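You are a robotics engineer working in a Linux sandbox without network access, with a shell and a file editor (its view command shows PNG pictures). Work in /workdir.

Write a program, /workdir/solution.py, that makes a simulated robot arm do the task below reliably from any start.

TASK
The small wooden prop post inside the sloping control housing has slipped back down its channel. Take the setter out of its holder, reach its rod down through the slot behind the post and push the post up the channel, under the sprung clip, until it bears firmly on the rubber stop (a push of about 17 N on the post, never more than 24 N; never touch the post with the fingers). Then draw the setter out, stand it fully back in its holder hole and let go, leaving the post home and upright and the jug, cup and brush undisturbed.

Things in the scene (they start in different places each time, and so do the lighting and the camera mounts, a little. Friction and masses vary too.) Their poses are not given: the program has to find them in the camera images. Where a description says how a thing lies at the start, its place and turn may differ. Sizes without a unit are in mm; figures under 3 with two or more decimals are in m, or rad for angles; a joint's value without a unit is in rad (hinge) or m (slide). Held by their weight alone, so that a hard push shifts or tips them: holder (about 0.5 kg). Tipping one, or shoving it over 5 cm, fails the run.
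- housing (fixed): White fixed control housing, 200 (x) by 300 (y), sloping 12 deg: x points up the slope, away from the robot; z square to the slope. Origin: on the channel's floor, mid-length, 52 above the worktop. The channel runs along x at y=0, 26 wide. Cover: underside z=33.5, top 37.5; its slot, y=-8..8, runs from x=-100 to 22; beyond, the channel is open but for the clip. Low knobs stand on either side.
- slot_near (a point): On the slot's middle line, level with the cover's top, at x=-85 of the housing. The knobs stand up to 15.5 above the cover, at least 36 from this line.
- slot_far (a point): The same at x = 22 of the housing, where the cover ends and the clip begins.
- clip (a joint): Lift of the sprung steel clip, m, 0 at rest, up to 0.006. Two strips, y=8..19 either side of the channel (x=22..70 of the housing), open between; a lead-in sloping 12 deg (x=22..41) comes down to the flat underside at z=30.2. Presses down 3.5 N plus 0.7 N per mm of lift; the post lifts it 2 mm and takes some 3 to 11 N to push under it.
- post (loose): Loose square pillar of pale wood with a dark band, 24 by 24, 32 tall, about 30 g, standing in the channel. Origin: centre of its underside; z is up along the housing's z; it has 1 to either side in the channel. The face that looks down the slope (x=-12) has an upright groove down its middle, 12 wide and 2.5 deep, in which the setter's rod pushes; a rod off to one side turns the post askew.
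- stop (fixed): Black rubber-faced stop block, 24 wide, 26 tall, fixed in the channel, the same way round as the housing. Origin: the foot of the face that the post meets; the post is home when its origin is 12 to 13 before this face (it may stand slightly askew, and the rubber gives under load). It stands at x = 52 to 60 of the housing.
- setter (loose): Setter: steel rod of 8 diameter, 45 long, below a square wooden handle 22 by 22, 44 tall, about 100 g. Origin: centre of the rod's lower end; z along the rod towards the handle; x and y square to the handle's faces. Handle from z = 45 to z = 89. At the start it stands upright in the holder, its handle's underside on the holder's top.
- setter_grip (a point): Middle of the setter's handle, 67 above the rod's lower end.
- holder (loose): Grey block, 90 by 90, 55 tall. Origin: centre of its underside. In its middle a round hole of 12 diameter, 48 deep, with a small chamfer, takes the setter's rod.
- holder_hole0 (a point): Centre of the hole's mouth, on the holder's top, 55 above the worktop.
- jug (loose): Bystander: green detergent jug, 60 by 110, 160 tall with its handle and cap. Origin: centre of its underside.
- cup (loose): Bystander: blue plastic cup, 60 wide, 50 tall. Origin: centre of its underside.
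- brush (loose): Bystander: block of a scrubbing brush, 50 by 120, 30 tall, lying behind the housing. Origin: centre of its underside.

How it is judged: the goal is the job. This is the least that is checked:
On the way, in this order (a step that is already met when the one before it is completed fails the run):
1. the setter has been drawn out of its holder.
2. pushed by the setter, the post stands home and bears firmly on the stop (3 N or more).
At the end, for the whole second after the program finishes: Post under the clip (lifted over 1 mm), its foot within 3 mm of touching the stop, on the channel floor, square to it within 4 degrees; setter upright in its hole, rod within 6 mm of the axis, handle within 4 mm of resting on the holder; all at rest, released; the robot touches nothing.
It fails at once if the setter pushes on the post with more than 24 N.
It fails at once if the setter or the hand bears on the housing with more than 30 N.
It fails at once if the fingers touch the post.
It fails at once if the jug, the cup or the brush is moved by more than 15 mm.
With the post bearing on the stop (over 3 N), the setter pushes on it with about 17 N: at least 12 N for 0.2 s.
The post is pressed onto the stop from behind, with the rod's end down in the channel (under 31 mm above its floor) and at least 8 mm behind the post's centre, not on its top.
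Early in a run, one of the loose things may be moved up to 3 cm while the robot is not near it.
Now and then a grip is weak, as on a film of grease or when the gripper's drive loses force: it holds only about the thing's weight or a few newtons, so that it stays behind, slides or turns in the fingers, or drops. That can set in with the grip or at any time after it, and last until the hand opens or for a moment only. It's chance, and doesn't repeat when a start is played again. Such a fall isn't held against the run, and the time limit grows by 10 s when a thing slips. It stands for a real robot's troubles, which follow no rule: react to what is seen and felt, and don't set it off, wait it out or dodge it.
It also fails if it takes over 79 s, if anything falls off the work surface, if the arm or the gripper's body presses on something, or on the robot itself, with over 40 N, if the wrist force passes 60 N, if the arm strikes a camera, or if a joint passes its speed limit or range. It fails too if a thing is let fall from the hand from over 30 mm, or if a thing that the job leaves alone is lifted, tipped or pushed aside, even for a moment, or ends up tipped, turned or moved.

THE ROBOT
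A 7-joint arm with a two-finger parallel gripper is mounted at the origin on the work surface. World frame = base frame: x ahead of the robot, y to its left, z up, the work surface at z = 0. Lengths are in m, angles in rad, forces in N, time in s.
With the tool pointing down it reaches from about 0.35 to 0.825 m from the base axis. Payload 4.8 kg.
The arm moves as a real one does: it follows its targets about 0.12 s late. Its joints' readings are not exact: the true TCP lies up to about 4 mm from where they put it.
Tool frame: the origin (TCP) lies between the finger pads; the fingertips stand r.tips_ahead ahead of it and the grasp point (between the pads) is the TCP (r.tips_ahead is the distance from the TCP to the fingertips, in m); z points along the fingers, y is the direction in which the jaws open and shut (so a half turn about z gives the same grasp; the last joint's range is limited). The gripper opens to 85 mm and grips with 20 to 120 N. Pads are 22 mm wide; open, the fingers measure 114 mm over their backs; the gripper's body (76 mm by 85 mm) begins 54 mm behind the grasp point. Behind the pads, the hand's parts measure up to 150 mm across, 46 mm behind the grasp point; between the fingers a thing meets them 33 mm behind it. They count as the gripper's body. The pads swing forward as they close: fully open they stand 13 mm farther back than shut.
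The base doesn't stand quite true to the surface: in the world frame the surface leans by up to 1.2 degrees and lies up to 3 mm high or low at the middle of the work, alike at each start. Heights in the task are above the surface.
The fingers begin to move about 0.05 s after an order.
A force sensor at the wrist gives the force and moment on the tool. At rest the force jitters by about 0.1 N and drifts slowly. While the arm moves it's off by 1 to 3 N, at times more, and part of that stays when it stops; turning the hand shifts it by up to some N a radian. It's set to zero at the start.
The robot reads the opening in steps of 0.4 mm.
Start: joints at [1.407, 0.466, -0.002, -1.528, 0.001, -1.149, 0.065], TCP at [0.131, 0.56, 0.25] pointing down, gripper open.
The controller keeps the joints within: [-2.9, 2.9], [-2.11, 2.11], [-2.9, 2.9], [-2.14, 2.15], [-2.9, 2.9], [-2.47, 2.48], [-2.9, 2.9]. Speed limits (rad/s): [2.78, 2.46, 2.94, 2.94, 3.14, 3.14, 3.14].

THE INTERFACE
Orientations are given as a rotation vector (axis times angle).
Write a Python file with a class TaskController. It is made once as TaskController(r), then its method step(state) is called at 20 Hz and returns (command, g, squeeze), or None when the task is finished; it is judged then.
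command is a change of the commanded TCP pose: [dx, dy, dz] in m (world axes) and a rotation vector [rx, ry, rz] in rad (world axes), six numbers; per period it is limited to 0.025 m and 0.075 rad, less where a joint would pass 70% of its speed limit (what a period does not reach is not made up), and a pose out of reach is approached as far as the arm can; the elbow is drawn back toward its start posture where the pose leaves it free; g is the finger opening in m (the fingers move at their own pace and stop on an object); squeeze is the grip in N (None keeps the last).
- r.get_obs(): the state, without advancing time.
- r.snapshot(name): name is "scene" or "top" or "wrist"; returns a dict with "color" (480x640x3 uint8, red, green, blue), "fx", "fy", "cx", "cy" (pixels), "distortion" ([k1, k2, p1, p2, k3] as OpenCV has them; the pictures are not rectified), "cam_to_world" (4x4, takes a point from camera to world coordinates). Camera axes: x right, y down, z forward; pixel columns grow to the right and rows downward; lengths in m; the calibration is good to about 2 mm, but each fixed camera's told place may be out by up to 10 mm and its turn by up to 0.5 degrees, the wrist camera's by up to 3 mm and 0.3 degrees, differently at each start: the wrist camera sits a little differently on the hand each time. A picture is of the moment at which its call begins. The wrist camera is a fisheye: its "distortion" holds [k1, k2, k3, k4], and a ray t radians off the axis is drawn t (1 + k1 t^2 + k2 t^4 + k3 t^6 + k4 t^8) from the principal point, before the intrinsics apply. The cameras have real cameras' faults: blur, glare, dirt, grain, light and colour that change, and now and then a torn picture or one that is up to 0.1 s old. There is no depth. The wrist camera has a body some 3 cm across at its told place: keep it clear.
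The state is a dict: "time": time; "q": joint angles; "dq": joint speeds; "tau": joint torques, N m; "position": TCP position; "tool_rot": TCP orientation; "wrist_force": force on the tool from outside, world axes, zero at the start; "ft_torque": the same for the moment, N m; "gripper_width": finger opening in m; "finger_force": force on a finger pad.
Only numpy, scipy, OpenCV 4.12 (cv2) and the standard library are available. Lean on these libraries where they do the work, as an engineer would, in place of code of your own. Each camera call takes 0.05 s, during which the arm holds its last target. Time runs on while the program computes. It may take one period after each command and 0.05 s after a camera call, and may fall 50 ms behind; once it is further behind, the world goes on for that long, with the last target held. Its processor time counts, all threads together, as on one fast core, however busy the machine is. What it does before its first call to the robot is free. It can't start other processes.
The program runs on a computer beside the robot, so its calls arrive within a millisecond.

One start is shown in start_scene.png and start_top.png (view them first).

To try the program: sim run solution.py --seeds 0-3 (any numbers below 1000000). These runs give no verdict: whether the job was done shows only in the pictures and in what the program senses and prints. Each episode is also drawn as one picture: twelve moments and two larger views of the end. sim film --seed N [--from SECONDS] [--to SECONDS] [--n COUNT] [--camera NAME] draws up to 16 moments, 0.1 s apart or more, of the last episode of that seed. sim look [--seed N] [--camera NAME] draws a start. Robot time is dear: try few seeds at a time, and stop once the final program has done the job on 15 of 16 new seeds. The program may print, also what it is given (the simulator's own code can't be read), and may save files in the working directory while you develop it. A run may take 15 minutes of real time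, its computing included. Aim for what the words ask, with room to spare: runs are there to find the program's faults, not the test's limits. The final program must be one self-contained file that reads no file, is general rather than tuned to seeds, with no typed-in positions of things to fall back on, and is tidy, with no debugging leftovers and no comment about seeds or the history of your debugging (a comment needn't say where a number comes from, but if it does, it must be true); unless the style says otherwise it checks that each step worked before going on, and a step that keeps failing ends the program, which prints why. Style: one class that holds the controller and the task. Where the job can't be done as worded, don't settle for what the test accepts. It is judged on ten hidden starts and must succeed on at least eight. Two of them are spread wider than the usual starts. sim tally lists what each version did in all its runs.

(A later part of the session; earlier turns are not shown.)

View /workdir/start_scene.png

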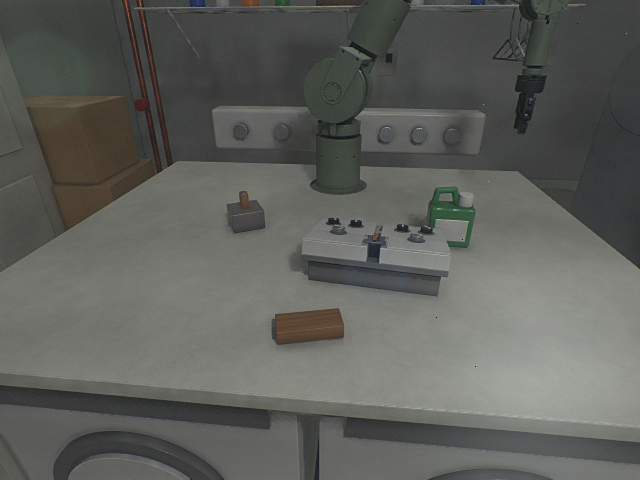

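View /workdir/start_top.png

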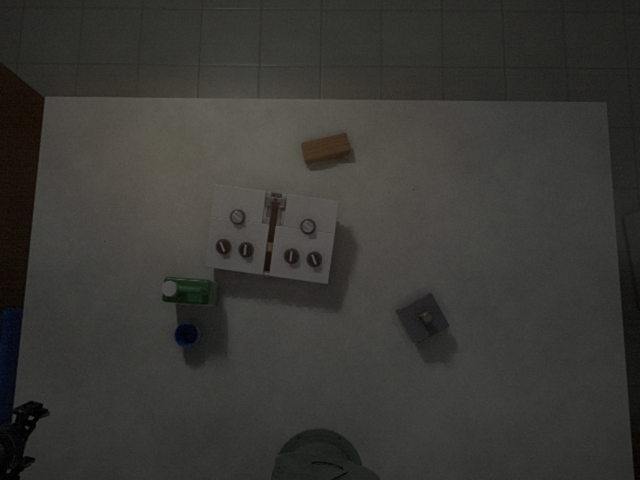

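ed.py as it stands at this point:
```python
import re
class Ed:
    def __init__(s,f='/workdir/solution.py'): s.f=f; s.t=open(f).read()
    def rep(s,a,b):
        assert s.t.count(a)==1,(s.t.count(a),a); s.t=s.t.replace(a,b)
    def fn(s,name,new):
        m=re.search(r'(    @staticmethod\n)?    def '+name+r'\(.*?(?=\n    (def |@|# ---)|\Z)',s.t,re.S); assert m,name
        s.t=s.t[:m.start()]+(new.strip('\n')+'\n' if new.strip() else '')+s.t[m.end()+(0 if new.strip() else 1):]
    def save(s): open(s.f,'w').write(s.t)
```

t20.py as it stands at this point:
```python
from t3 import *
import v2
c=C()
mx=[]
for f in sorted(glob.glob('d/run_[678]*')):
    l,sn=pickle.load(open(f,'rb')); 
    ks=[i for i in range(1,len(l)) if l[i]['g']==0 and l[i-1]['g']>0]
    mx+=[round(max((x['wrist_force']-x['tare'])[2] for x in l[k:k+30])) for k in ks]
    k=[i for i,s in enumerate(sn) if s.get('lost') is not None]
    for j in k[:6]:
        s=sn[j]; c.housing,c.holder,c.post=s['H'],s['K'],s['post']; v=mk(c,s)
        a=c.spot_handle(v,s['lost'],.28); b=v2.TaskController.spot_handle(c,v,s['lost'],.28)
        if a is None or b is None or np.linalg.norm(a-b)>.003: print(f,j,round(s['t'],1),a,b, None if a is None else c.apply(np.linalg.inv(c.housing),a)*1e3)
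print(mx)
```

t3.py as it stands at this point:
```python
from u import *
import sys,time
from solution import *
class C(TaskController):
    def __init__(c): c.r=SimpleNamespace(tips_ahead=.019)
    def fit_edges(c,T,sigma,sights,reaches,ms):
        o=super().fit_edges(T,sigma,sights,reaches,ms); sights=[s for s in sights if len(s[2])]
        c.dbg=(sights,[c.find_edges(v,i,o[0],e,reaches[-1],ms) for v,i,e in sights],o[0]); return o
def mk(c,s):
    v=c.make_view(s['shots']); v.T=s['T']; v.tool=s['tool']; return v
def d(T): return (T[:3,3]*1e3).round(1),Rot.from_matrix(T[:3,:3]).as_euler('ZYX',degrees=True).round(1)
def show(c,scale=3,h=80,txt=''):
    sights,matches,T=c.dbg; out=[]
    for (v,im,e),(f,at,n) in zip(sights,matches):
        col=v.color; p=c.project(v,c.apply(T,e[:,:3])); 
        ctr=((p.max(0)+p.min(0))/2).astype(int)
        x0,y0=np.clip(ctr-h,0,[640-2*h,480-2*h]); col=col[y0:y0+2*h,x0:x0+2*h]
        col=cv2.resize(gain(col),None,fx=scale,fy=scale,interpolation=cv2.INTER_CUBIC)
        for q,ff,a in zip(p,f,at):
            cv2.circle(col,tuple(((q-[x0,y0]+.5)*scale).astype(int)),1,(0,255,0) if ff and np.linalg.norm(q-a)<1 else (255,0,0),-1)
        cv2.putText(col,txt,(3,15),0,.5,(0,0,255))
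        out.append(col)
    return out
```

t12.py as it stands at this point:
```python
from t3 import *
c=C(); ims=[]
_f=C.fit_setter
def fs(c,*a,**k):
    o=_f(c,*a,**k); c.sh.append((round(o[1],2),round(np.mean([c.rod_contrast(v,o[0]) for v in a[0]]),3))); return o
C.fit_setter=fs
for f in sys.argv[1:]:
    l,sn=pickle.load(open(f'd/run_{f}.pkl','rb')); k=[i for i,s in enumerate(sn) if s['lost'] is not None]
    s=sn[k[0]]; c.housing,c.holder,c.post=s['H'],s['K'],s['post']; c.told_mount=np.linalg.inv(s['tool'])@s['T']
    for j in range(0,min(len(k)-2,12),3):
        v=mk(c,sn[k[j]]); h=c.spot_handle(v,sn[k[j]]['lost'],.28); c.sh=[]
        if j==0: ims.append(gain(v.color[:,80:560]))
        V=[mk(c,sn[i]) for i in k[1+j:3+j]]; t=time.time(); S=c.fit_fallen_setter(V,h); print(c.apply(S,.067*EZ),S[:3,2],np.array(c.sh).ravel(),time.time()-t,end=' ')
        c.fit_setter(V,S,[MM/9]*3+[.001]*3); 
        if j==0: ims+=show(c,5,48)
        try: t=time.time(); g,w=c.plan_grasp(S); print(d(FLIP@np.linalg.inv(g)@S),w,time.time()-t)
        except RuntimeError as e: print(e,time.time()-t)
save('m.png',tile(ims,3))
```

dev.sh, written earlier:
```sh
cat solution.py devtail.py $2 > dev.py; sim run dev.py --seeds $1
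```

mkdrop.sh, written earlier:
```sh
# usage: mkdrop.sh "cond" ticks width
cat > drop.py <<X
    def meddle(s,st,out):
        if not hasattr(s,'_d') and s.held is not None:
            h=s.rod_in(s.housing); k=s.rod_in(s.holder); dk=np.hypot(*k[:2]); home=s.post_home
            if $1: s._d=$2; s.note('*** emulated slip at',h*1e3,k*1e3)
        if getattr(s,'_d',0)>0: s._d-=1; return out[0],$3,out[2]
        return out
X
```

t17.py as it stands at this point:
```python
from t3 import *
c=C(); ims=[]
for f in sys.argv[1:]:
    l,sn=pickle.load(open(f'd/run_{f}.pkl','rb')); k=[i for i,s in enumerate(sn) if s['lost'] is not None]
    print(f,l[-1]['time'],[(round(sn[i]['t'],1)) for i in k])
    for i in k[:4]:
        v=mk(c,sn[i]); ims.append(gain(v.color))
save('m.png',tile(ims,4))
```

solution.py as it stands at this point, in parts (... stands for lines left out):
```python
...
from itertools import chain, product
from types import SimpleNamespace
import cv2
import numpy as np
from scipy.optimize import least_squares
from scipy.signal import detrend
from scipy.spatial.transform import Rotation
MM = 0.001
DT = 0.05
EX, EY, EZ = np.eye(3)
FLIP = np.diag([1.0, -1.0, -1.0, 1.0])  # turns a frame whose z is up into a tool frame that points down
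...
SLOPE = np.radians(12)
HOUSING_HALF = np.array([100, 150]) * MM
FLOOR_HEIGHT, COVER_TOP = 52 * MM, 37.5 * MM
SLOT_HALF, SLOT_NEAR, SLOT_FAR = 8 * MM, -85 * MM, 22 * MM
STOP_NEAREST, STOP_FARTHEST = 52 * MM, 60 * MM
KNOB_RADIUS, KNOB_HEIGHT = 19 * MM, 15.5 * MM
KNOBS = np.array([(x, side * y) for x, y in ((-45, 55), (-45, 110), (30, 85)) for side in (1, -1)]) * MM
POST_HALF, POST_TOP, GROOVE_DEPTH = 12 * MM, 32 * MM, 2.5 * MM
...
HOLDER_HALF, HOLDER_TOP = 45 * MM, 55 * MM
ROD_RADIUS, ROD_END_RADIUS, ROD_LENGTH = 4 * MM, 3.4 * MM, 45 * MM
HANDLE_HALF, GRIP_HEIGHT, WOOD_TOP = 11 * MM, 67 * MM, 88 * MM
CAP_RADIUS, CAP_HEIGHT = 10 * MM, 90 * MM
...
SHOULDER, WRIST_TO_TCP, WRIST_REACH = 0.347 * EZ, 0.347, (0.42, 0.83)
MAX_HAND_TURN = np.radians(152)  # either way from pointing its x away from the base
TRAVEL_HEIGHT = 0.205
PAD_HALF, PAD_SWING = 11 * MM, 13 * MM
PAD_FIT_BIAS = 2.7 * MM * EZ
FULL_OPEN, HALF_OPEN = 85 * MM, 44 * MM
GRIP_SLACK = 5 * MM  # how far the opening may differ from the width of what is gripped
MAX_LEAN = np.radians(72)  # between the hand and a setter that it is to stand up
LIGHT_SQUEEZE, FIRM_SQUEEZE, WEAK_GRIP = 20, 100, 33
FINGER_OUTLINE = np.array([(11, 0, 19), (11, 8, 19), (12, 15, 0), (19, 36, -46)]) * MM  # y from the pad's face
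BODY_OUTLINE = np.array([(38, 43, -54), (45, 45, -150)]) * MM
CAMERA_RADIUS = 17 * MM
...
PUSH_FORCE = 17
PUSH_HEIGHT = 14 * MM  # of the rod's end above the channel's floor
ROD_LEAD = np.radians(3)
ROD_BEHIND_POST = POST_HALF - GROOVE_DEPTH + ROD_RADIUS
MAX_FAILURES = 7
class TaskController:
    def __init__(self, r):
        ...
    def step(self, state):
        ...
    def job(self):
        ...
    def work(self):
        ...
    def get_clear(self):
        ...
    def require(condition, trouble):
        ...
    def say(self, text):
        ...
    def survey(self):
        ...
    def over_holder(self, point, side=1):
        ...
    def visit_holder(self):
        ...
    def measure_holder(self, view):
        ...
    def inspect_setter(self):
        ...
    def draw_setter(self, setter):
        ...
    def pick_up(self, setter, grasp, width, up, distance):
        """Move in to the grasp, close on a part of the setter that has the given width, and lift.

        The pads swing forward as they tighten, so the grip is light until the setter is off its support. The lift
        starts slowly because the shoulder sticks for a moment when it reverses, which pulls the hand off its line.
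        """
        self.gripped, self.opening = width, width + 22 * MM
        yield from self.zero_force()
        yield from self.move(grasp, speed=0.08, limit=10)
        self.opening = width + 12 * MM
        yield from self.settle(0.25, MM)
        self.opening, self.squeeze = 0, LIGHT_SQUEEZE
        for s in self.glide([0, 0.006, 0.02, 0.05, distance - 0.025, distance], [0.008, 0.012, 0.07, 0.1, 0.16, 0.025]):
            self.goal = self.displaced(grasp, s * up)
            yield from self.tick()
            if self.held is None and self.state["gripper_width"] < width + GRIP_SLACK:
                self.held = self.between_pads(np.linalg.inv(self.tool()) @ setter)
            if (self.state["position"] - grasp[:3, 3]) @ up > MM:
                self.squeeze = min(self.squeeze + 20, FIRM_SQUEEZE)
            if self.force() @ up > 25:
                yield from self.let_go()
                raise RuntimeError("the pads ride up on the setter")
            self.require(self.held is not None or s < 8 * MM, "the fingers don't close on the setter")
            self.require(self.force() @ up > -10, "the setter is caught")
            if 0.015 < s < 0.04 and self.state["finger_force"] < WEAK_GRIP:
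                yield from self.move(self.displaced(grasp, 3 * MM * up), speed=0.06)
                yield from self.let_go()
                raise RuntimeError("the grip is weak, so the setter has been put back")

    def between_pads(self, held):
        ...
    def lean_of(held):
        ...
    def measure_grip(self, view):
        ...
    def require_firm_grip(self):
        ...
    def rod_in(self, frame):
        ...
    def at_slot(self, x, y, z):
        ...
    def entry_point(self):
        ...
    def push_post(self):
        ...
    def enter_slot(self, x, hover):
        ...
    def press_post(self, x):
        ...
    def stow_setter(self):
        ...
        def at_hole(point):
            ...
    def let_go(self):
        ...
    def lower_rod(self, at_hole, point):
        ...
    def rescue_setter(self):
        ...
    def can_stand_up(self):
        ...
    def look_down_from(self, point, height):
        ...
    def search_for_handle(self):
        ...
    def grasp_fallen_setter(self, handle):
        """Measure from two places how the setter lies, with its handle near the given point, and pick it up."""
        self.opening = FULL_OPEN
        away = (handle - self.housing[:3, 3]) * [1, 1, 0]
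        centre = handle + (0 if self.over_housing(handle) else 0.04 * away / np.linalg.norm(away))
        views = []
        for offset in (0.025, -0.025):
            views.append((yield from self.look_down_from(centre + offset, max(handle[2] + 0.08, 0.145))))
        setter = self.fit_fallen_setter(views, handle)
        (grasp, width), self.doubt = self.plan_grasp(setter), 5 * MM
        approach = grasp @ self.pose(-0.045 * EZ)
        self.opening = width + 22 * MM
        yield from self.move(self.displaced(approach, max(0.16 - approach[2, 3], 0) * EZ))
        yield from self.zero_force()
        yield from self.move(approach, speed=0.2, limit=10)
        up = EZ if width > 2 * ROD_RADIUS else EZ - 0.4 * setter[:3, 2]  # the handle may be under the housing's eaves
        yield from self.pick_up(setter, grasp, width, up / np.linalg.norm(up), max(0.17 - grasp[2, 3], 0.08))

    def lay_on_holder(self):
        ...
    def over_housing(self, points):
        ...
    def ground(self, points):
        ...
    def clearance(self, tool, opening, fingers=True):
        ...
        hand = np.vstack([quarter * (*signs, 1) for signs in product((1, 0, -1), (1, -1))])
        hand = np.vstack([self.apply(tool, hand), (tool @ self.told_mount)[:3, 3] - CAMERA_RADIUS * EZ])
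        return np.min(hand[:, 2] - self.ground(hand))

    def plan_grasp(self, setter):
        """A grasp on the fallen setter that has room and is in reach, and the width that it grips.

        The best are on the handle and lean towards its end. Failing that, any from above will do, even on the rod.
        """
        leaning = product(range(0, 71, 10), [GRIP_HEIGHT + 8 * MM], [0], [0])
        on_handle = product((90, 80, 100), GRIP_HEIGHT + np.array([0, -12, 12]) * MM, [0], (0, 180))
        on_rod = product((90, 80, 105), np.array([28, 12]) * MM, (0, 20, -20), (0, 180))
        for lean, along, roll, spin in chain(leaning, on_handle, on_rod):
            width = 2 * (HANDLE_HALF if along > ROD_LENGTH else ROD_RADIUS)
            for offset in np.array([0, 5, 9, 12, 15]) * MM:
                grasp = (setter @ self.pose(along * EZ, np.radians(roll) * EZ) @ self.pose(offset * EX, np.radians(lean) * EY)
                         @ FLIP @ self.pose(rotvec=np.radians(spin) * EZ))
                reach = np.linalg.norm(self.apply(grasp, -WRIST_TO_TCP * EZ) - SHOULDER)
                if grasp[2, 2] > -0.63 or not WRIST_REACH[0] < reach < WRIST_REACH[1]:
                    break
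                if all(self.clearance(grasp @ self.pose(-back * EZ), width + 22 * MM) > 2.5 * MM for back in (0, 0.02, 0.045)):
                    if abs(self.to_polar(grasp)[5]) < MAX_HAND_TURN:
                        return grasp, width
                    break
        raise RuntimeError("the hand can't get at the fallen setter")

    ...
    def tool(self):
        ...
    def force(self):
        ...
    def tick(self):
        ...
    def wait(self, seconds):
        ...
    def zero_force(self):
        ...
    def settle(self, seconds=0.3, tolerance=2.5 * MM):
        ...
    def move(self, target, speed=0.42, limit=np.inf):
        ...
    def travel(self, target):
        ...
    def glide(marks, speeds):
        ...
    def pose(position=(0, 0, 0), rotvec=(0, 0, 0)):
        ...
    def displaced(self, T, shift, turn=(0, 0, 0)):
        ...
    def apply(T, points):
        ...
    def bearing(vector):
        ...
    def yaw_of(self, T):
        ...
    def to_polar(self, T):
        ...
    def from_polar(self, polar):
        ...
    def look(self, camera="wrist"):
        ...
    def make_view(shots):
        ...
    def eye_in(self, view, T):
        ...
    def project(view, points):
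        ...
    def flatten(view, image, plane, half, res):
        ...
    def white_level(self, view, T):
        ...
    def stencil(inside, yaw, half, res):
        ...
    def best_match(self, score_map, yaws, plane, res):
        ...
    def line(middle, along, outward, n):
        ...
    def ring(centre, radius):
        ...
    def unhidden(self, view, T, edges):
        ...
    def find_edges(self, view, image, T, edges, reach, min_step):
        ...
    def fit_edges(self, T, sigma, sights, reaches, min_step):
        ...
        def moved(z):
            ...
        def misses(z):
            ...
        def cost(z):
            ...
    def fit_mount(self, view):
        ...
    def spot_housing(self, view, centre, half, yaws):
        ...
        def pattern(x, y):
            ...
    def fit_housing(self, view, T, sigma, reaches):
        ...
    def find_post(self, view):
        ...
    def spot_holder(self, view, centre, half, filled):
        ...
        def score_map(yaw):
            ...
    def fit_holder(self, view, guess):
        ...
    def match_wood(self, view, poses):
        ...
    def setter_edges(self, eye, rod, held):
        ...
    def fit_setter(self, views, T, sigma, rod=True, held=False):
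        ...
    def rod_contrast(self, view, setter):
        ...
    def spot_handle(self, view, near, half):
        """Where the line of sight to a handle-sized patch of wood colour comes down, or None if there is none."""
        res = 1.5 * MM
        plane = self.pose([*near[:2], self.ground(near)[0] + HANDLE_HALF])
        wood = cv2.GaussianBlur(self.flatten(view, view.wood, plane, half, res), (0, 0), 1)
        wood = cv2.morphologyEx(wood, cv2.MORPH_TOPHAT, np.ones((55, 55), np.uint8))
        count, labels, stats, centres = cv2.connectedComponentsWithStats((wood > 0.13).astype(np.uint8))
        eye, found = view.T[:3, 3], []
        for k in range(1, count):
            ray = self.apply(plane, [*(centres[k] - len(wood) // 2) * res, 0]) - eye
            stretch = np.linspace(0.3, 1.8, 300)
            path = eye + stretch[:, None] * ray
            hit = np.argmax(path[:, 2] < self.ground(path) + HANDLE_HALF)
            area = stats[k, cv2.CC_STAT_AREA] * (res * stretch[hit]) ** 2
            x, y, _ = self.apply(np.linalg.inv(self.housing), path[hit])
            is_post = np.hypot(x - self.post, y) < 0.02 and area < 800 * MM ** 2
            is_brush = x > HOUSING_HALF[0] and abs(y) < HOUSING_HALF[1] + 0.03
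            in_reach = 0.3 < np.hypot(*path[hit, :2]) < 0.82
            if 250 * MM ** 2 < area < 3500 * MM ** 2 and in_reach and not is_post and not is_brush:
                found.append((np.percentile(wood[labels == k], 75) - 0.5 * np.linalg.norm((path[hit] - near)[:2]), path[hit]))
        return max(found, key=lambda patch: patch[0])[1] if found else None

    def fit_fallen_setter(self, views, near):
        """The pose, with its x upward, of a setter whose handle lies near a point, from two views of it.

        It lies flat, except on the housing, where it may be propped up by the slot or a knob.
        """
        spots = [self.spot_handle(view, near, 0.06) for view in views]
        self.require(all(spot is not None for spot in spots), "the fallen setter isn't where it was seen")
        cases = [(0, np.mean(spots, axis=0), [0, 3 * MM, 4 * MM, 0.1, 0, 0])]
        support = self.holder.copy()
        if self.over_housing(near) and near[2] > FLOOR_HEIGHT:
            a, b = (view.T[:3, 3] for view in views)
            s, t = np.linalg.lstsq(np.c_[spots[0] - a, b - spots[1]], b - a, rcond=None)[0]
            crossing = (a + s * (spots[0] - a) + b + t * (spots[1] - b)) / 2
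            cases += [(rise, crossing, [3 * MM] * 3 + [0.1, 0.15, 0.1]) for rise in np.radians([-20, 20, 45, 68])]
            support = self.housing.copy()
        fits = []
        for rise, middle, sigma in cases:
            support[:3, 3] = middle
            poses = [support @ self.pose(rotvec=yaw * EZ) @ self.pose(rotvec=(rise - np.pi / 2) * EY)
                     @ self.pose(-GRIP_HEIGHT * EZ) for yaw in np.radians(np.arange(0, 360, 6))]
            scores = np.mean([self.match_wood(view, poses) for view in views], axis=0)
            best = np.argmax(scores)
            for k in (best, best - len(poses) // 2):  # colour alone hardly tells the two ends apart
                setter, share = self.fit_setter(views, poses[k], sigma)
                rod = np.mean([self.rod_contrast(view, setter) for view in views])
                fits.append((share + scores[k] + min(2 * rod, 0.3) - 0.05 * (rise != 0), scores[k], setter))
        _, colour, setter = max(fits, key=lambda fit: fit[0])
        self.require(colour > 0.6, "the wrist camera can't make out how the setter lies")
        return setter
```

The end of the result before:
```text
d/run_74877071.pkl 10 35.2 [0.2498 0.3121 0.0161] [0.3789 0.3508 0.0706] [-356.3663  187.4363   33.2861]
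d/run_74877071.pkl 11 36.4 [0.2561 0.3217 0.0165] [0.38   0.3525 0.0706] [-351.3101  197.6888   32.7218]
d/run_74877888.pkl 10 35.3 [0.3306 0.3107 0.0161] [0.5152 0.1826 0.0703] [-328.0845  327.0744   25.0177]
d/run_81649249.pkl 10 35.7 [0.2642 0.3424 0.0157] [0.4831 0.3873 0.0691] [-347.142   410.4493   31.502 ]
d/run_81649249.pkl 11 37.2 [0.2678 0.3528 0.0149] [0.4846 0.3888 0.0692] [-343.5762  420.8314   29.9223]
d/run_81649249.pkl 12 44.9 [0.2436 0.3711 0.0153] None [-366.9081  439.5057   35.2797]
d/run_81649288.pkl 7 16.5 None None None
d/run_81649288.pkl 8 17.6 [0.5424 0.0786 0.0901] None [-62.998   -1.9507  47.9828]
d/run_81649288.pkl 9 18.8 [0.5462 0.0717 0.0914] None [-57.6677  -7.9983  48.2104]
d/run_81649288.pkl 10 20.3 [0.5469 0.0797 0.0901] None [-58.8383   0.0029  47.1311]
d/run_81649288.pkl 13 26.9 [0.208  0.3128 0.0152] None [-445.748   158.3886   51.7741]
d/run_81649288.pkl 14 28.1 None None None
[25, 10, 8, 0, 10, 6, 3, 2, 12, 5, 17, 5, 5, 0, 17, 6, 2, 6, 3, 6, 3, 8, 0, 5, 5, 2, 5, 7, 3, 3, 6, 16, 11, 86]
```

```bash
cd /workdir && cat > e3.py <<'X'
from ed import Ed
e=Ed()
e.rep("@ up > 25:","@ up > 30:")
e.rep("""        wood = cv2.morphologyEx(wood, cv2.MORPH_TOPHAT, np.ones((55, 55), np.uint8))
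        count, labels, stats, centres = cv2.connectedComponentsWithStats((wood > 0.13).astype(np.uint8))
""","""        wood -= cv2.medianBlur(cv2.convertScaleAbs(np.maximum(wood + 0.5, 0), alpha=200), 71) / 200 - 0.5
        count, labels, stats, centres = cv2.connectedComponentsWithStats((wood > 0.09).astype(np.uint8))
""")
e.save()
X
python3 e3.py; python3 t20.py
```

```text
d/run_74878580.pkl 7 18.9 [0.4828 0.0622 0.0143] [0.4833 0.0669 0.0143] [-12.1208 154.7859 -41.9893]
d/run_74878580.pkl 10 23.5 [0.4831 0.0627 0.0143] [0.4838 0.0669 0.0143] [-11.7142 155.2123 -42.0726]
d/run_81649249.pkl 12 44.9 None None None
d/run_81649288.pkl 7 16.5 None None None
d/run_81649288.pkl 8 17.6 [0.5427 0.0788 0.0901] None [-62.7359  -1.7586  47.929 ]
d/run_81649288.pkl 9 18.8 [0.5468 0.0715 0.0914] None [-57.033   -8.0604  48.0782]
d/run_81649288.pkl 10 20.3 [0.5479 0.0772 0.0914] None [-57.094   -2.2194  48.1132]
d/run_81649288.pkl 13 26.9 None None None
d/run_81649288.pkl 14 28.1 None None None
[25, 10, 8, 0, 10, 6, 3, 2, 12, 5, 17, 5, 5, 0, 17, 6, 2, 6, 3, 6, 3, 8, 0, 5, 5, 2, 5, 7, 3, 3, 6, 16, 11, 86]
```

```bash
cd /workdir && cat > e4.py <<'X'
from ed import Ed
e=Ed()
e.rep("""        away = (handle - self.housing[:3, 3]) * [1, 1, 0]
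        centre = handle + (0 if self.over_housing(handle) else 0.04 * away / np.linalg.norm(away))
        views = []
        for offset in (0.025, -0.025):
            views.append((yield from self.look_down_from(centre + offset, max(handle[2] + 0.08, 0.145))))
""","""        if self.over_housing(handle):  # it may be standing in the slot, and then shows only from the side
            centre, offset = handle + 0.05 * EY, 0.035 * EX
        else:
            away = (handle - self.housing[:3, 3]) * [1, 1, 0]
            centre, offset = handle + 0.04 * away / np.linalg.norm(away), 0.025 * (EX + EY)
        views = []
        for vantage in (centre + offset, centre - offset):
            views.append((yield from self.look_down_from(vantage, max(handle[2] + 0.085, 0.145))))
""")
e.fn('fit_fallen_setter','''
    def fit_fallen_setter(self, views, near):
        """The pose, with its x upward, of a setter whose handle lies near a point, from two views of it.

        It lies flat, except on the housing, where it may be propped up by a knob or stand in the slot.
        """
        spots = [self.spot_handle(view, near, 0.08) for view in views]
        self.require(all(spot is not None for spot in spots), "the fallen setter isn't where it was seen")
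        cases = [(self.lying_poses(self.holder, np.mean(spots, axis=0), 0), [0, 3 * MM, 4 * MM, 0.1, 0, 0])]
        if self.over_housing(near) and near[2] > FLOOR_HEIGHT:
            a, b = (view.T[:3, 3] for view in views)
            s, t = np.linalg.lstsq(np.c_[spots[0] - a, b - spots[1]], b - a, rcond=None)[0]
            crossing = (a + s * (spots[0] - a) + b + t * (spots[1] - b)) / 2
            free = [3 * MM] * 3 + [0.1, 0.15, 0.1]
            cases = [(self.lying_poses(self.housing, np.mean(spots, axis=0), 0), cases[0][1])]
            cases += [(self.lying_poses(self.housing, crossing, rise), free) for rise in np.radians([-20, 20, 45])]
            cases += [(self.slot_poses(crossing), free)]
        fits = []
        for n, (poses, sigma) in enumerate(cases):
            scores = np.mean([self.match_wood(view, poses) for view in views], axis=0)
            best = np.argmax(scores)
            for k in (best, best - len(poses) // 2):  # colour alone hardly tells the two ends apart
                setter, share = self.fit_setter(views, poses[k], sigma)
                rod = np.mean([self.rod_contrast(view, setter) for view in views])
                fits.append((share + scores[k] + min(2 * rod, 0.3) - 0.05 * (n > 0), scores[k], setter))
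        _, colour, setter = max(fits, key=lambda fit: fit[0])
        self.require(colour > 0.6, "the wrist camera can't make out how the setter lies")
        return setter

    def lying_poses(self, support, middle, rise):
        """Poses all round of a setter with its handle at a point, rising at an angle from a support."""
        base = self.displaced(support, middle - support[:3, 3])
        return [base @ self.pose(rotvec=yaw * EZ) @ self.pose(rotvec=(rise - np.pi / 2) * EY) @ self.pose(-GRIP_HEIGHT * EZ)
                for yaw in np.radians(np.arange(0, 360, 6))]

    def slot_poses(self, middle):
        """Poses of a setter that leans in the slot, on its rod's end or its handle's edge, with its handle near a point."""
        x = self.apply(np.linalg.inv(self.housing), middle)[0]
        poses = []
        for lean in np.radians(np.arange(-40, 33, 8)):
            end = max(COVER_TOP + HANDLE_HALF * abs(np.sin(lean)) - ROD_LENGTH * np.cos(lean), 0)
            poses += [self.housing @ self.pose((x + dx - GRIP_HEIGHT * np.sin(lean), y, end), lean * EY) @ self.pose(rotvec=roll * EZ)
                      for dx, y, roll in product(np.arange(-12, 13, 4) * MM, (-4 * MM, 4 * MM), np.radians([-30, 0, 30]))]
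        return poses
''')
e.save()
X
python3 e4.py; cat > t21.py <<'X'
from t3 import *
c=C(); ims=[]
_f=C.fit_setter
def fs(c,*a,**k):
    o=_f(c,*a,**k); c.sh.append((round(o[1],2),round(c._m,2),round(np.mean([c.rod_contrast(v,o[0]) for v in a[0]]),2))); return o
C.fit_setter=fs
_m=C.match_wood
def mw(c,*a):
    o=_m(c,*a); c._m=o.max(); return o
C.match_wood=mw
for f,js in (('81649288',(8,10)),('81649288',(8,9)),('81649249',(8,9)),('84082912',(8,9))):
    l,sn=pickle.load(open(f'd/run_{f}.pkl','rb')); s=sn[js[0]]
    c.housing,c.holder,c.post=s['H'],s['K'],s['post']; c.told_mount=np.linalg.inv(s['tool'])@s['T']
    V=[mk(c,sn[j]) for j in js]; h=c.spot_handle(V[0],s['lost'],.28); c.sh=[]
    t=time.time(); S=c.fit_fallen_setter(V,h); L=np.linalg.inv(c.housing)@S; print(f,L[:3,3]*1e3,L[:3,2],L[:3,0],time.time()-t); print(np.array(c.sh).T)
    c.fit_setter(V,S,[MM/9]*3+[.001]*3); ims+=show(c,5,48)
    try: g,w=c.plan_grasp(S); print(d(FLIP@np.linalg.inv(g)@S),w)
    except RuntimeError as e: print(e)
save('m.png',tile(ims,4))
X
python3 t21.py
```

View /workdir/m.png

```text
Traceback (most recent call last):
  File "/workdir/t21.py", line 15, in <module>
    t=time.time(); S=c.fit_fallen_setter(V,h); L=np.linalg.inv(c.housing)@S; print(f,L[:3,3]*1e3,L[:3,2],L[:3,0],time.time()-t); print(np.array(c.sh).T)
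                     ~~~~~~~~~~~~~~~~~~~^^^^^
  File "/workdir/solution.py", line 996, in fit_fallen_setter
    self.require(colour > 0.6, "the wrist camera can't make out how the setter lies")
    ~~~~~~~~~~~~^^^^^^^^^^^^^^^^^^^^^^^^^^^^^^^^^^^^^^^^^^^^^^^^^^^^^^^^^^^^^^^^^^^^^
  File "/workdir/solution.py", line 141, in require
    raise RuntimeError(trouble)
RuntimeError: the wrist camera can't make out how the setter lies
```

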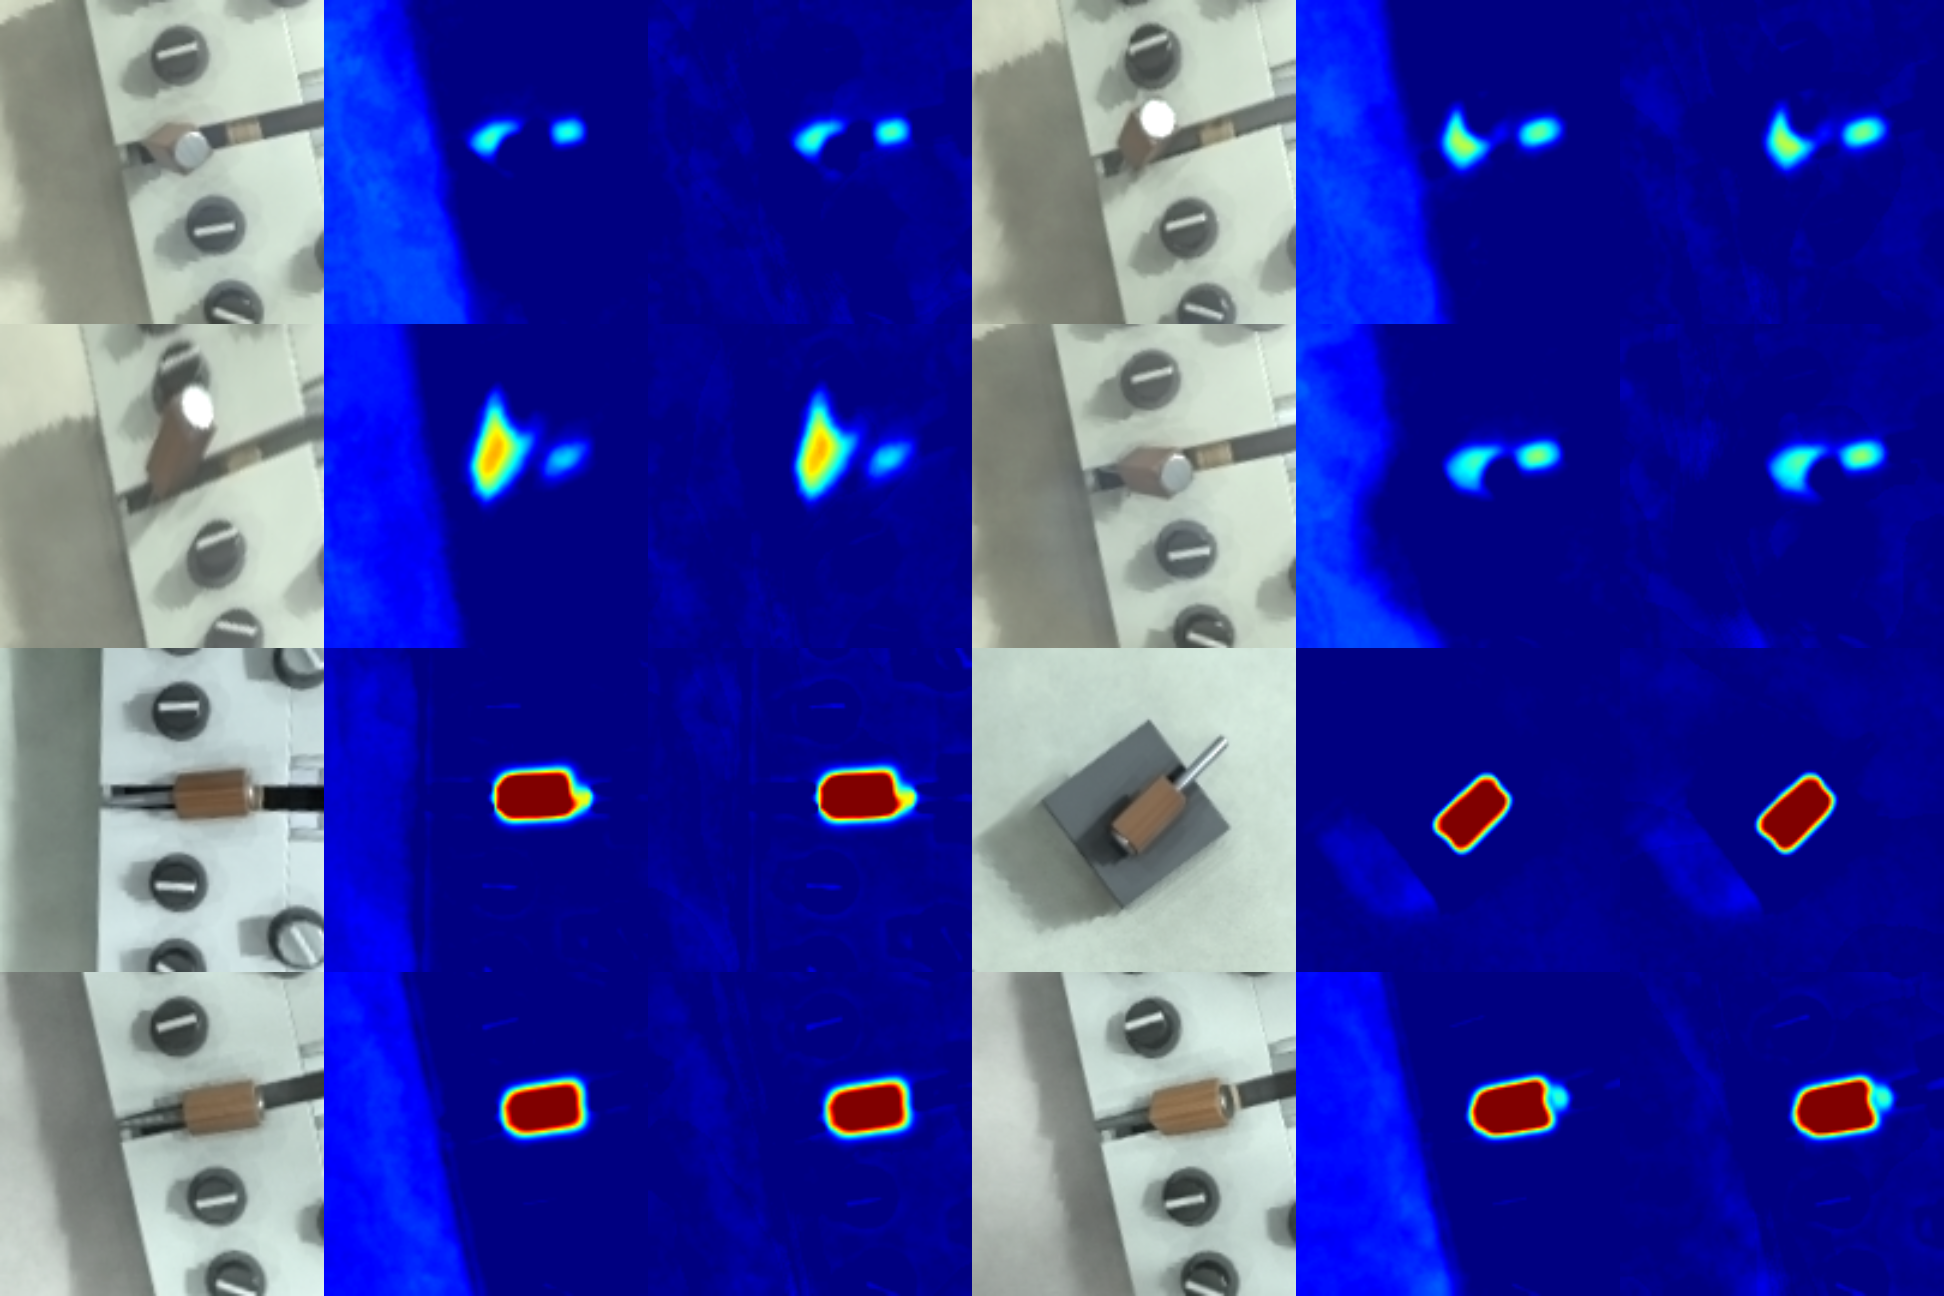

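```bash
cd /workdir && sed -i 's/^c=C(); ims=\[\]/c=C(); ims=[]; c.require=lambda a,b: a or print("REQ",b)/' t21.py && python3 t21.py
```

View /workdir/m.png

```text
REQ the wrist camera can't make out how the setter lies
81649288 [-81.8367   2.6107  -0.0003] [0.431  0.0323 0.9018] [ 0.7872  0.4751 -0.3932] 0.4447605609893799
[[0.31 0.32 0.41 0.44 0.49 0.37 0.39 0.46 0.54 0.42]
 [0.7  0.7  0.66 0.66 0.71 0.71 0.76 0.76 0.65 0.65]
 [0.   0.03 0.04 0.02 0.01 0.03 0.05 0.03 0.03 0.09]]
(array([  0.,   0., -75.]), array([ 0.,  0., -0.])) 0.022
81649288 [-92.5924  -0.9185   5.076 ] [0.5593 0.0741 0.8257] [ 0.682  -0.6073 -0.4074] 0.4172704219818115
[[0.41 0.44 0.52 0.46 0.53 0.34 0.55 0.39 0.73 0.44]
 [0.84 0.84 0.86 0.86 0.79 0.79 0.85 0.85 0.84 0.84]
 [0.08 0.01 0.01 0.02 0.01 0.04 0.08 0.14 0.07 0.06]]
the hand can't get at the fallen setter
81649249 [-88.1431   4.4989  33.9454] [ 0.9871 -0.0655  0.1461] [-0.1446  0.0269  0.9891] 0.3922882080078125
[[0.61 0.55 0.56 0.54 0.7  0.59 0.52 0.47 0.54 0.42]
 [0.92 0.92 0.92 0.92 0.94 0.94 0.82 0.82 0.91 0.91]
 [0.35 0.46 0.24 0.47 0.34 0.51 0.21 0.05 0.15 0.03]]
(array([-75.2,   0. , -28.5]), array([180., -80.,   0.])) 0.022
84082912 [-94.4571  -3.1689  47.9804] [0.999  0.0456 0.    ] [-0. -0.  1.] 0.4111037254333496
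[[0.52 0.49 0.58 0.54 0.58 0.59 0.49 0.4  0.49 0.36]
 [0.98 0.98 0.98 0.98 0.97 0.97 0.88 0.88 0.87 0.87]
 [0.25 0.17 0.28 0.25 0.23 0.27 0.13 0.12 0.25 0.03]]
(array([-67.,   0., -12.]), array([180., -90.,   0.])) 0.022
<sys>:0: UserWarning: Gimbal lock detected. Setting third angle to zero since it is not possible to uniquely determine all angles.
```

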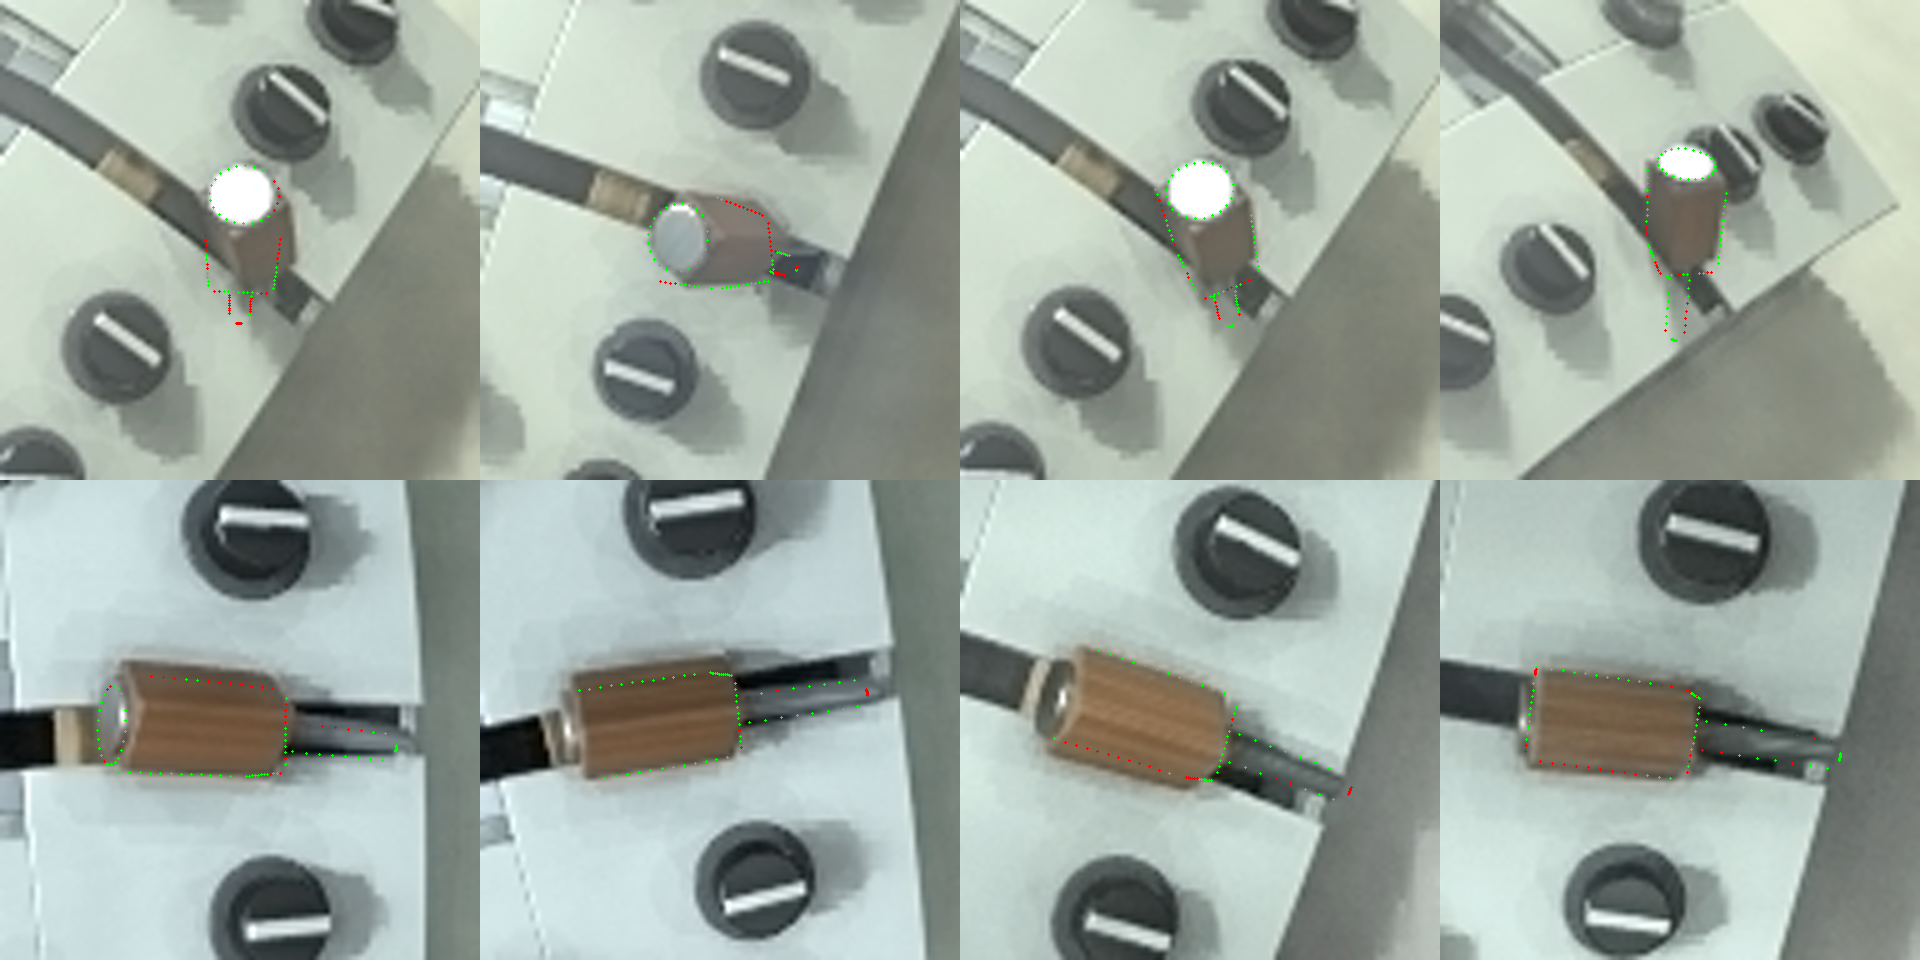

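```bash
cd /workdir && cat > e5.py <<'X'
from ed import Ed
e=Ed()
e.rep("""        leaning = product(range(0, 71, 10), [GRIP_HEIGHT + 8 * MM], [0], [0])
""","""        end_on = product([0], GRIP_HEIGHT + np.array([4, 12, 19]) * MM, (-90, 0, 90), [0])
        leaning = product(range(10, 71, 10), [GRIP_HEIGHT + 8 * MM], [0], [0])
""")
e.rep("chain(leaning, on_handle, on_rod)","chain(end_on, leaning, on_handle, on_rod)")
e.rep("for offset in np.array([0, 5, 9, 12, 15]) * MM:","for offset in np.array([0, 5, 9, 12, 15] if lean else [0]) * MM:")
e.rep("The best are on the handle and lean towards its end. Failing that, any from above will do, even on the rod.",
      "The best come in over the handle's end or lean towards it. Failing that, any from above will do.")
e.fn('fit_fallen_setter','''
    def fit_fallen_setter(self, views, near):
        """The pose, with its x upward, of a setter whose handle lies near a point, from two views of it.

        It lies flat, except on the housing, where it may be propped up by a knob or stand in the slot.
        """
        spots = [self.spot_handle(view, near, 0.08) for view in views]
        self.require(all(spot is not None for spot in spots), "the fallen setter isn't where it was seen")
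        on_housing = self.over_housing(near) and near[2] > FLOOR_HEIGHT
        flat = self.lying_poses(self.housing if on_housing else self.holder, np.mean(spots, axis=0), 0)
        fits = self.fit_both_ways(views, flat, [0, 3 * MM, 4 * MM, 0.1, 0, 0], 0.05)
        if on_housing:
            a, b = (view.T[:3, 3] for view in views)
            s, t = np.linalg.lstsq(np.c_[spots[0] - a, b - spots[1]], b - a, rcond=None)[0]
            crossing = (a + s * (spots[0] - a) + b + t * (spots[1] - b)) / 2
            sigma = [3 * MM] * 3 + [0.1, 0.15, 0.15]
            for rise in np.radians([-20, 20, 45]):
                fits += self.fit_both_ways(views, self.lying_poses(self.housing, crossing, rise), sigma)
            poses = self.slot_poses(crossing)
            scores = np.mean([self.match_wood(view, poses) for view in views], axis=0)
            for k in np.argsort(scores)[-4:]:
                setter, share = self.fit_setter(views, poses[k], sigma, rod=False)
                fits.append((share + scores[k] + 0.1, scores[k], setter))
        _, colour, setter = max(fits, key=lambda fit: fit[0])
        self.require(colour > 0.5, "the wrist camera can't make out how the setter lies")
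        return setter

    def fit_both_ways(self, views, poses, sigma, bonus=0):
        """Merit, colour match and pose for the best of a circle of poses and for its opposite.

        Colour alone hardly tells the two ends apart, but the rod does.
        """
        scores = np.mean([self.match_wood(view, poses) for view in views], axis=0)
        fits = []
        for k in np.argmax(scores) - np.array([0, len(poses) // 2]):
            setter, share = self.fit_setter(views, poses[k], sigma)
            rod = np.mean([self.rod_contrast(view, setter) for view in views])
            fits.append((share + scores[k] + min(2 * rod, 0.3) + bonus, scores[k], setter))
        return fits
''')
e.fn('slot_poses','''
    def slot_poses(self, middle):
        """Poses of a setter that leans in the slot, with its handle near a point."""
        x = self.apply(np.linalg.inv(self.housing), middle)[0]
        poses = []
        for lean, shift, y, roll in product(np.radians(np.arange(-40, 41, 8)), np.arange(-12, 13, 4) * MM,
                                            (-4 * MM, 4 * MM), np.radians([-30, 0, 30])):
            height = max(COVER_TOP + HANDLE_HALF * abs(np.sin(lean)) - ROD_LENGTH * np.cos(lean), 0)
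            end = (x + shift - GRIP_HEIGHT * np.sin(lean), y, height)
            poses.append(self.housing @ self.pose(end, lean * EY) @ self.pose(rotvec=roll * EZ))
        return poses
''')
e.save()
X
python3 e5.py; python3 t21.py 2>&1 | grep -v '^ *\[\|^ \['; python3 t12.py 74877888 74877071 2>&1 | tail -8
sh mkdrop.sh "h[2]<0.02 and h[0]>-0.005 and abs(h[1])<.01 and not home" 30 0.034; sh dev.sh 21,22 drop.py
```

```text
<sys>:0: UserWarning: Gimbal lock detected. Setting third angle to zero since it is not possible to uniquely determine all angles.
81649288 [-86.6603  -8.4372   0.9787] [0.4906 0.1573 0.8571] [ 0.8359 -0.3627 -0.4119] 0.7063155174255371
(array([  0.,   0., -86.]), array([90.,  0.,  0.])) 0.022
81649288 [-88.8804  -4.0559   2.948 ] [0.5172 0.1053 0.8494] [ 0.7235 -0.584  -0.3681] 0.7242450714111328
(array([  0.,   0., -86.]), array([90.,  0.,  0.])) 0.022
81649249 [-88.1611   4.4236  33.9328] [ 0.9873 -0.0636  0.1459] [-0.1445  0.0257  0.9892] 0.7342424392700195
(array([-75.2,   0. , -28.5]), array([180., -80.,   0.])) 0.022
84082912 [-94.4571  -3.1689  47.9804] [0.999  0.0456 0.    ] [-0. -0.  1.] 0.6530323028564453
(array([-67.,   0., -12.]), array([180., -90.,   0.])) 0.022
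<sys>:0: UserWarning: Gimbal lock detected. Setting third angle to zero since it is not possible to uniquely determine all angles.
[0.4001 0.0037 0.0147] [-0.9496 -0.3135  0.0011] [0.63  0.006 0.64  0.337] 0.07987475395202637 (array([68.6,  0. , -3.1]), array([ 180.,  -80., -180.])) 0.022 0.005265951156616211
[0.5169 0.1857 0.0704] [-0.2882  0.9576  0.0052] [0.58  0.061 0.58  0.216] 0.08406901359558105 (array([ 36.7,  -0. , -67.1]), array([ -0., -40.,   0.])) 0.022 0.0033926963806152344
[0.407  0.1529 0.0158] [-0.5456 -0.838   0.0044] [0.54  0.006 0.8   0.34 ] 0.06875491142272949 (array([ 67.,   0., -12.]), array([ -0., -90.,   0.])) 0.022 0.003531217575073242
[0.3793 0.3544 0.0706] [-0.6825  0.7309  0.0018] [0.54  0.038 0.61  0.182] 0.07301163673400879 (array([ 36.7,  -0. , -67.1]), array([ -0., -40.,  -0.])) 0.022 0.0028944015502929688
seed 21: ran (80.02 s, 0.92 s of it while the program computed)
  peaks (forces smoothed over 0.04 s; joint_speed as a share of its limit): {'wrist_N': 17.08, 'joint_speed': 0.49}
  printed:
    /workdir/d/run_87775470.pkl
      3.9 housing [621.  -45.3  56.5] [-11.5 -11.7  -0.6] 1.0
      6.3 holder [461.6 240.7  58.9] [53.4  0.6  0. ] [0.7, 0.9]
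      7.2 standing [ -0.6   0.1 -45. ] [21.9  0.   0. ] 0.96 0.83
     11.3 held [ -0.5  -0.1 -69.9] [ 0.  -1.1 -0.1] moved 0.8 0.91 [0.4, 0.76] 98.45
     13.6 held [ -0.7  -0.  -69.9] [ 0.  -0.5 -0. ] moved 0.26 0.9 [0.4, 0.98] 98.5
     13.6 housing [620.9 -45.1  56.8] [-11.5 -11.7  -0.6] 1.0
     19.1 *** emulated slip at [-4.81  0.28 14.55] [-137.66 -291.02    9.77]
     19.2 s  trouble: the grip has gone weak
     20.8 s  trouble: the setter has slipped out of the fingers
     25.8 fallen [454.35  -8.47  16.47] axis [-0.68  0.74 -0.  ] x [0.01 0.01 1.  ]
     25.8 grasp [ 67.   0. -12.] [  0. -90.   0.] [ -0.49   0.37 -46.48] 22.0
     40.1 fallen [462.45 240.58  69.4 ] axis [-0.44  0.9  -0.  ] x [0.01 0.01 1.  ]
     40.1 grasp [ 36.7   0.  -67.1] [  0. -40.  -0.] [-50.21   2.28 -91.88] 22.0
     47.8 held [ 36.8  -0.3 -66.6] [  0.  -40.4  -0.2] moved 0.62 0.75 [0.43, 0.93] 101.18
     47.8 holder [461.6 240.2  58.5] [53.5  0.6  0. ] [1.0, 1.0]
     57.5 depth 44.17 [  0.     0.   -45.55] [-0.02 -0.44  6.46]
     59.9 standing [ -1.7   0.9 -45. ] [-4.2  0.   0. ] 0.95 0.78
     64.0 held [  1.   -0.  -68.9] [ 0.  -0.9 -0. ] moved 1.05 0.93 [0.45, 0.98] 97.08
     66.2 held [  0.9  -0.  -68.9] [ 0.  -0.9 -0. ] moved 0.12 0.89 [0.4, 0.93] 97.2
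     66.2 housing [620.7 -45.4  57.3] [-11.5 -11.7  -0.6] 1.0
     66.2 post [-29.5, -31.0, 11.0]
     75.1 s  pressed with 16.4 N, the post's front at x = 58.9 mm
     75.1 press: F max [16.26  1.09  4.25] err y -0.6 0.5 z -0.84 0.83 y 0.0
     75.8 after press [13.1 13.8 13.9 14.4 14.9 14.8 15.1 15.6 15.7 16.3 16.4 15.7  9.7  2.7 -0.3  0.5  0.1  0.1 -0.2 -0.1]
     77.3 post [-29.5, -31.0, 11.0, 45.5]
     77.3 held [  1.1  -0.  -68.9] [ 0.  -1.1 -0. ] moved 0.14 0.88 [0.57, 0.95] 97.78
    dev stop
seed 22: ran (80.02 s, 0.72 s of it while the program computed)
  peaks (forces smoothed over 0.04 s; joint_speed as a share of its limit): {'wrist_N': 14.76, 'joint_speed': 0.43}
  printed:
    /workdir/d/run_87773051.pkl
      3.6 housing [560.8 -90.   57.3] [  4.7 -11.8  -0.5] 1.0
      6.3 holder [492.6 298.8  58.2] [56.8  0.6 -0.1] [0.9, 0.9]
      7.5 standing [ -0.6  -0.4 -45. ] [6.2 0.  0. ] 0.95 0.71
     11.7 held [  0.6  -0.4 -69.1] [ 0.  -0.5 -0.4] moved 0.61 0.94 [0.4, 0.98] 98.42
     14.0 held [  0.7  -0.2 -69.1] [ 0.  -0.5 -0.2] moved 0.26 0.93 [0.69, 1.0] 98.6
     14.0 housing [560.6 -90.2  58.2] [  4.8 -11.8  -0.5] 1.0
     19.0 *** emulated slip at [-4.87 -0.13 14.52] [-293.24 -263.63    9.74]
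     19.1 s  trouble: the grip has gone weak
     20.7 s  trouble: the setter has slipped out of the fingers
     25.4 fallen [ 376.74 -110.91   17.95] axis [ 0.97  0.26 -0.01] x [0.   0.01 1.  ]
     25.4 grasp [ 65.3   0.  -39.7] [ -0. -70.   0.] [ -10.8    17.22 -149.26] 22.0
     35.0 held [ 64.2  -0.9 -43.9] [ -0.  -67.2  -0.7] moved 3.22 0.88 [0.48, 0.58] 102.75
     35.0 holder [492.  297.3  57.7] [56.9  0.5 -0.1] [1.0, 1.0]
     39.2 depth -1.84 [0.   0.   0.23] [0.3  0.27 4.78]
     41.3 depth -2.45 [5.   0.   0.59] [-0.13  0.19  8.46]
     43.6 depth -2.49 [-5.    0.    0.17] [0.97 1.17 6.94]
     45.8 depth -2.49 [0.  5.  0.8] [0.33 0.59 7.66]
     48.1 depth -2.39 [ 0.   -5.    0.19] [1.06 0.39 8.22]
     48.1 s  trouble: the rod is blocked on its way into the hole
     50.3 held [ 67.6  -1.4 -42.1] [  0.1 -69.7  -1.3] moved 3.86 0.88 [0.41, 0.44] 102.77
     50.3 holder [492.2 297.   57.8] [56.9  0.5 -0.1] [1.0, 1.0]
     60.8 depth 44.72 [  0.    0.  -46.1] [0.04 0.02 4.21]
     64.0 standing [ -1.6  -0.4 -45. ] [-2.  0.  0.] 0.94 0.88
     68.1 held [  0.1  -0.6 -69. ] [ 0.  -0.5 -0.5] moved 0.57 0.93 [0.36, 0.93] 97.9
     70.3 held [ -0.2  -0.1 -69. ] [ 0.  -0.3 -0.1] moved 0.49 0.94 [0.5, 0.98] 36.22
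     70.3 housing [560.5 -90.4  58.4] [  4.8 -11.8  -0.5] 1.0
     70.3 post [-9.0, -9.0, 11.5]
    dev stop
seed 21 drawn, picture: /workdir/pics/film_45_21.png
seed 22 drawn, picture: /workdir/pics/film_45_22.png
2 run
```

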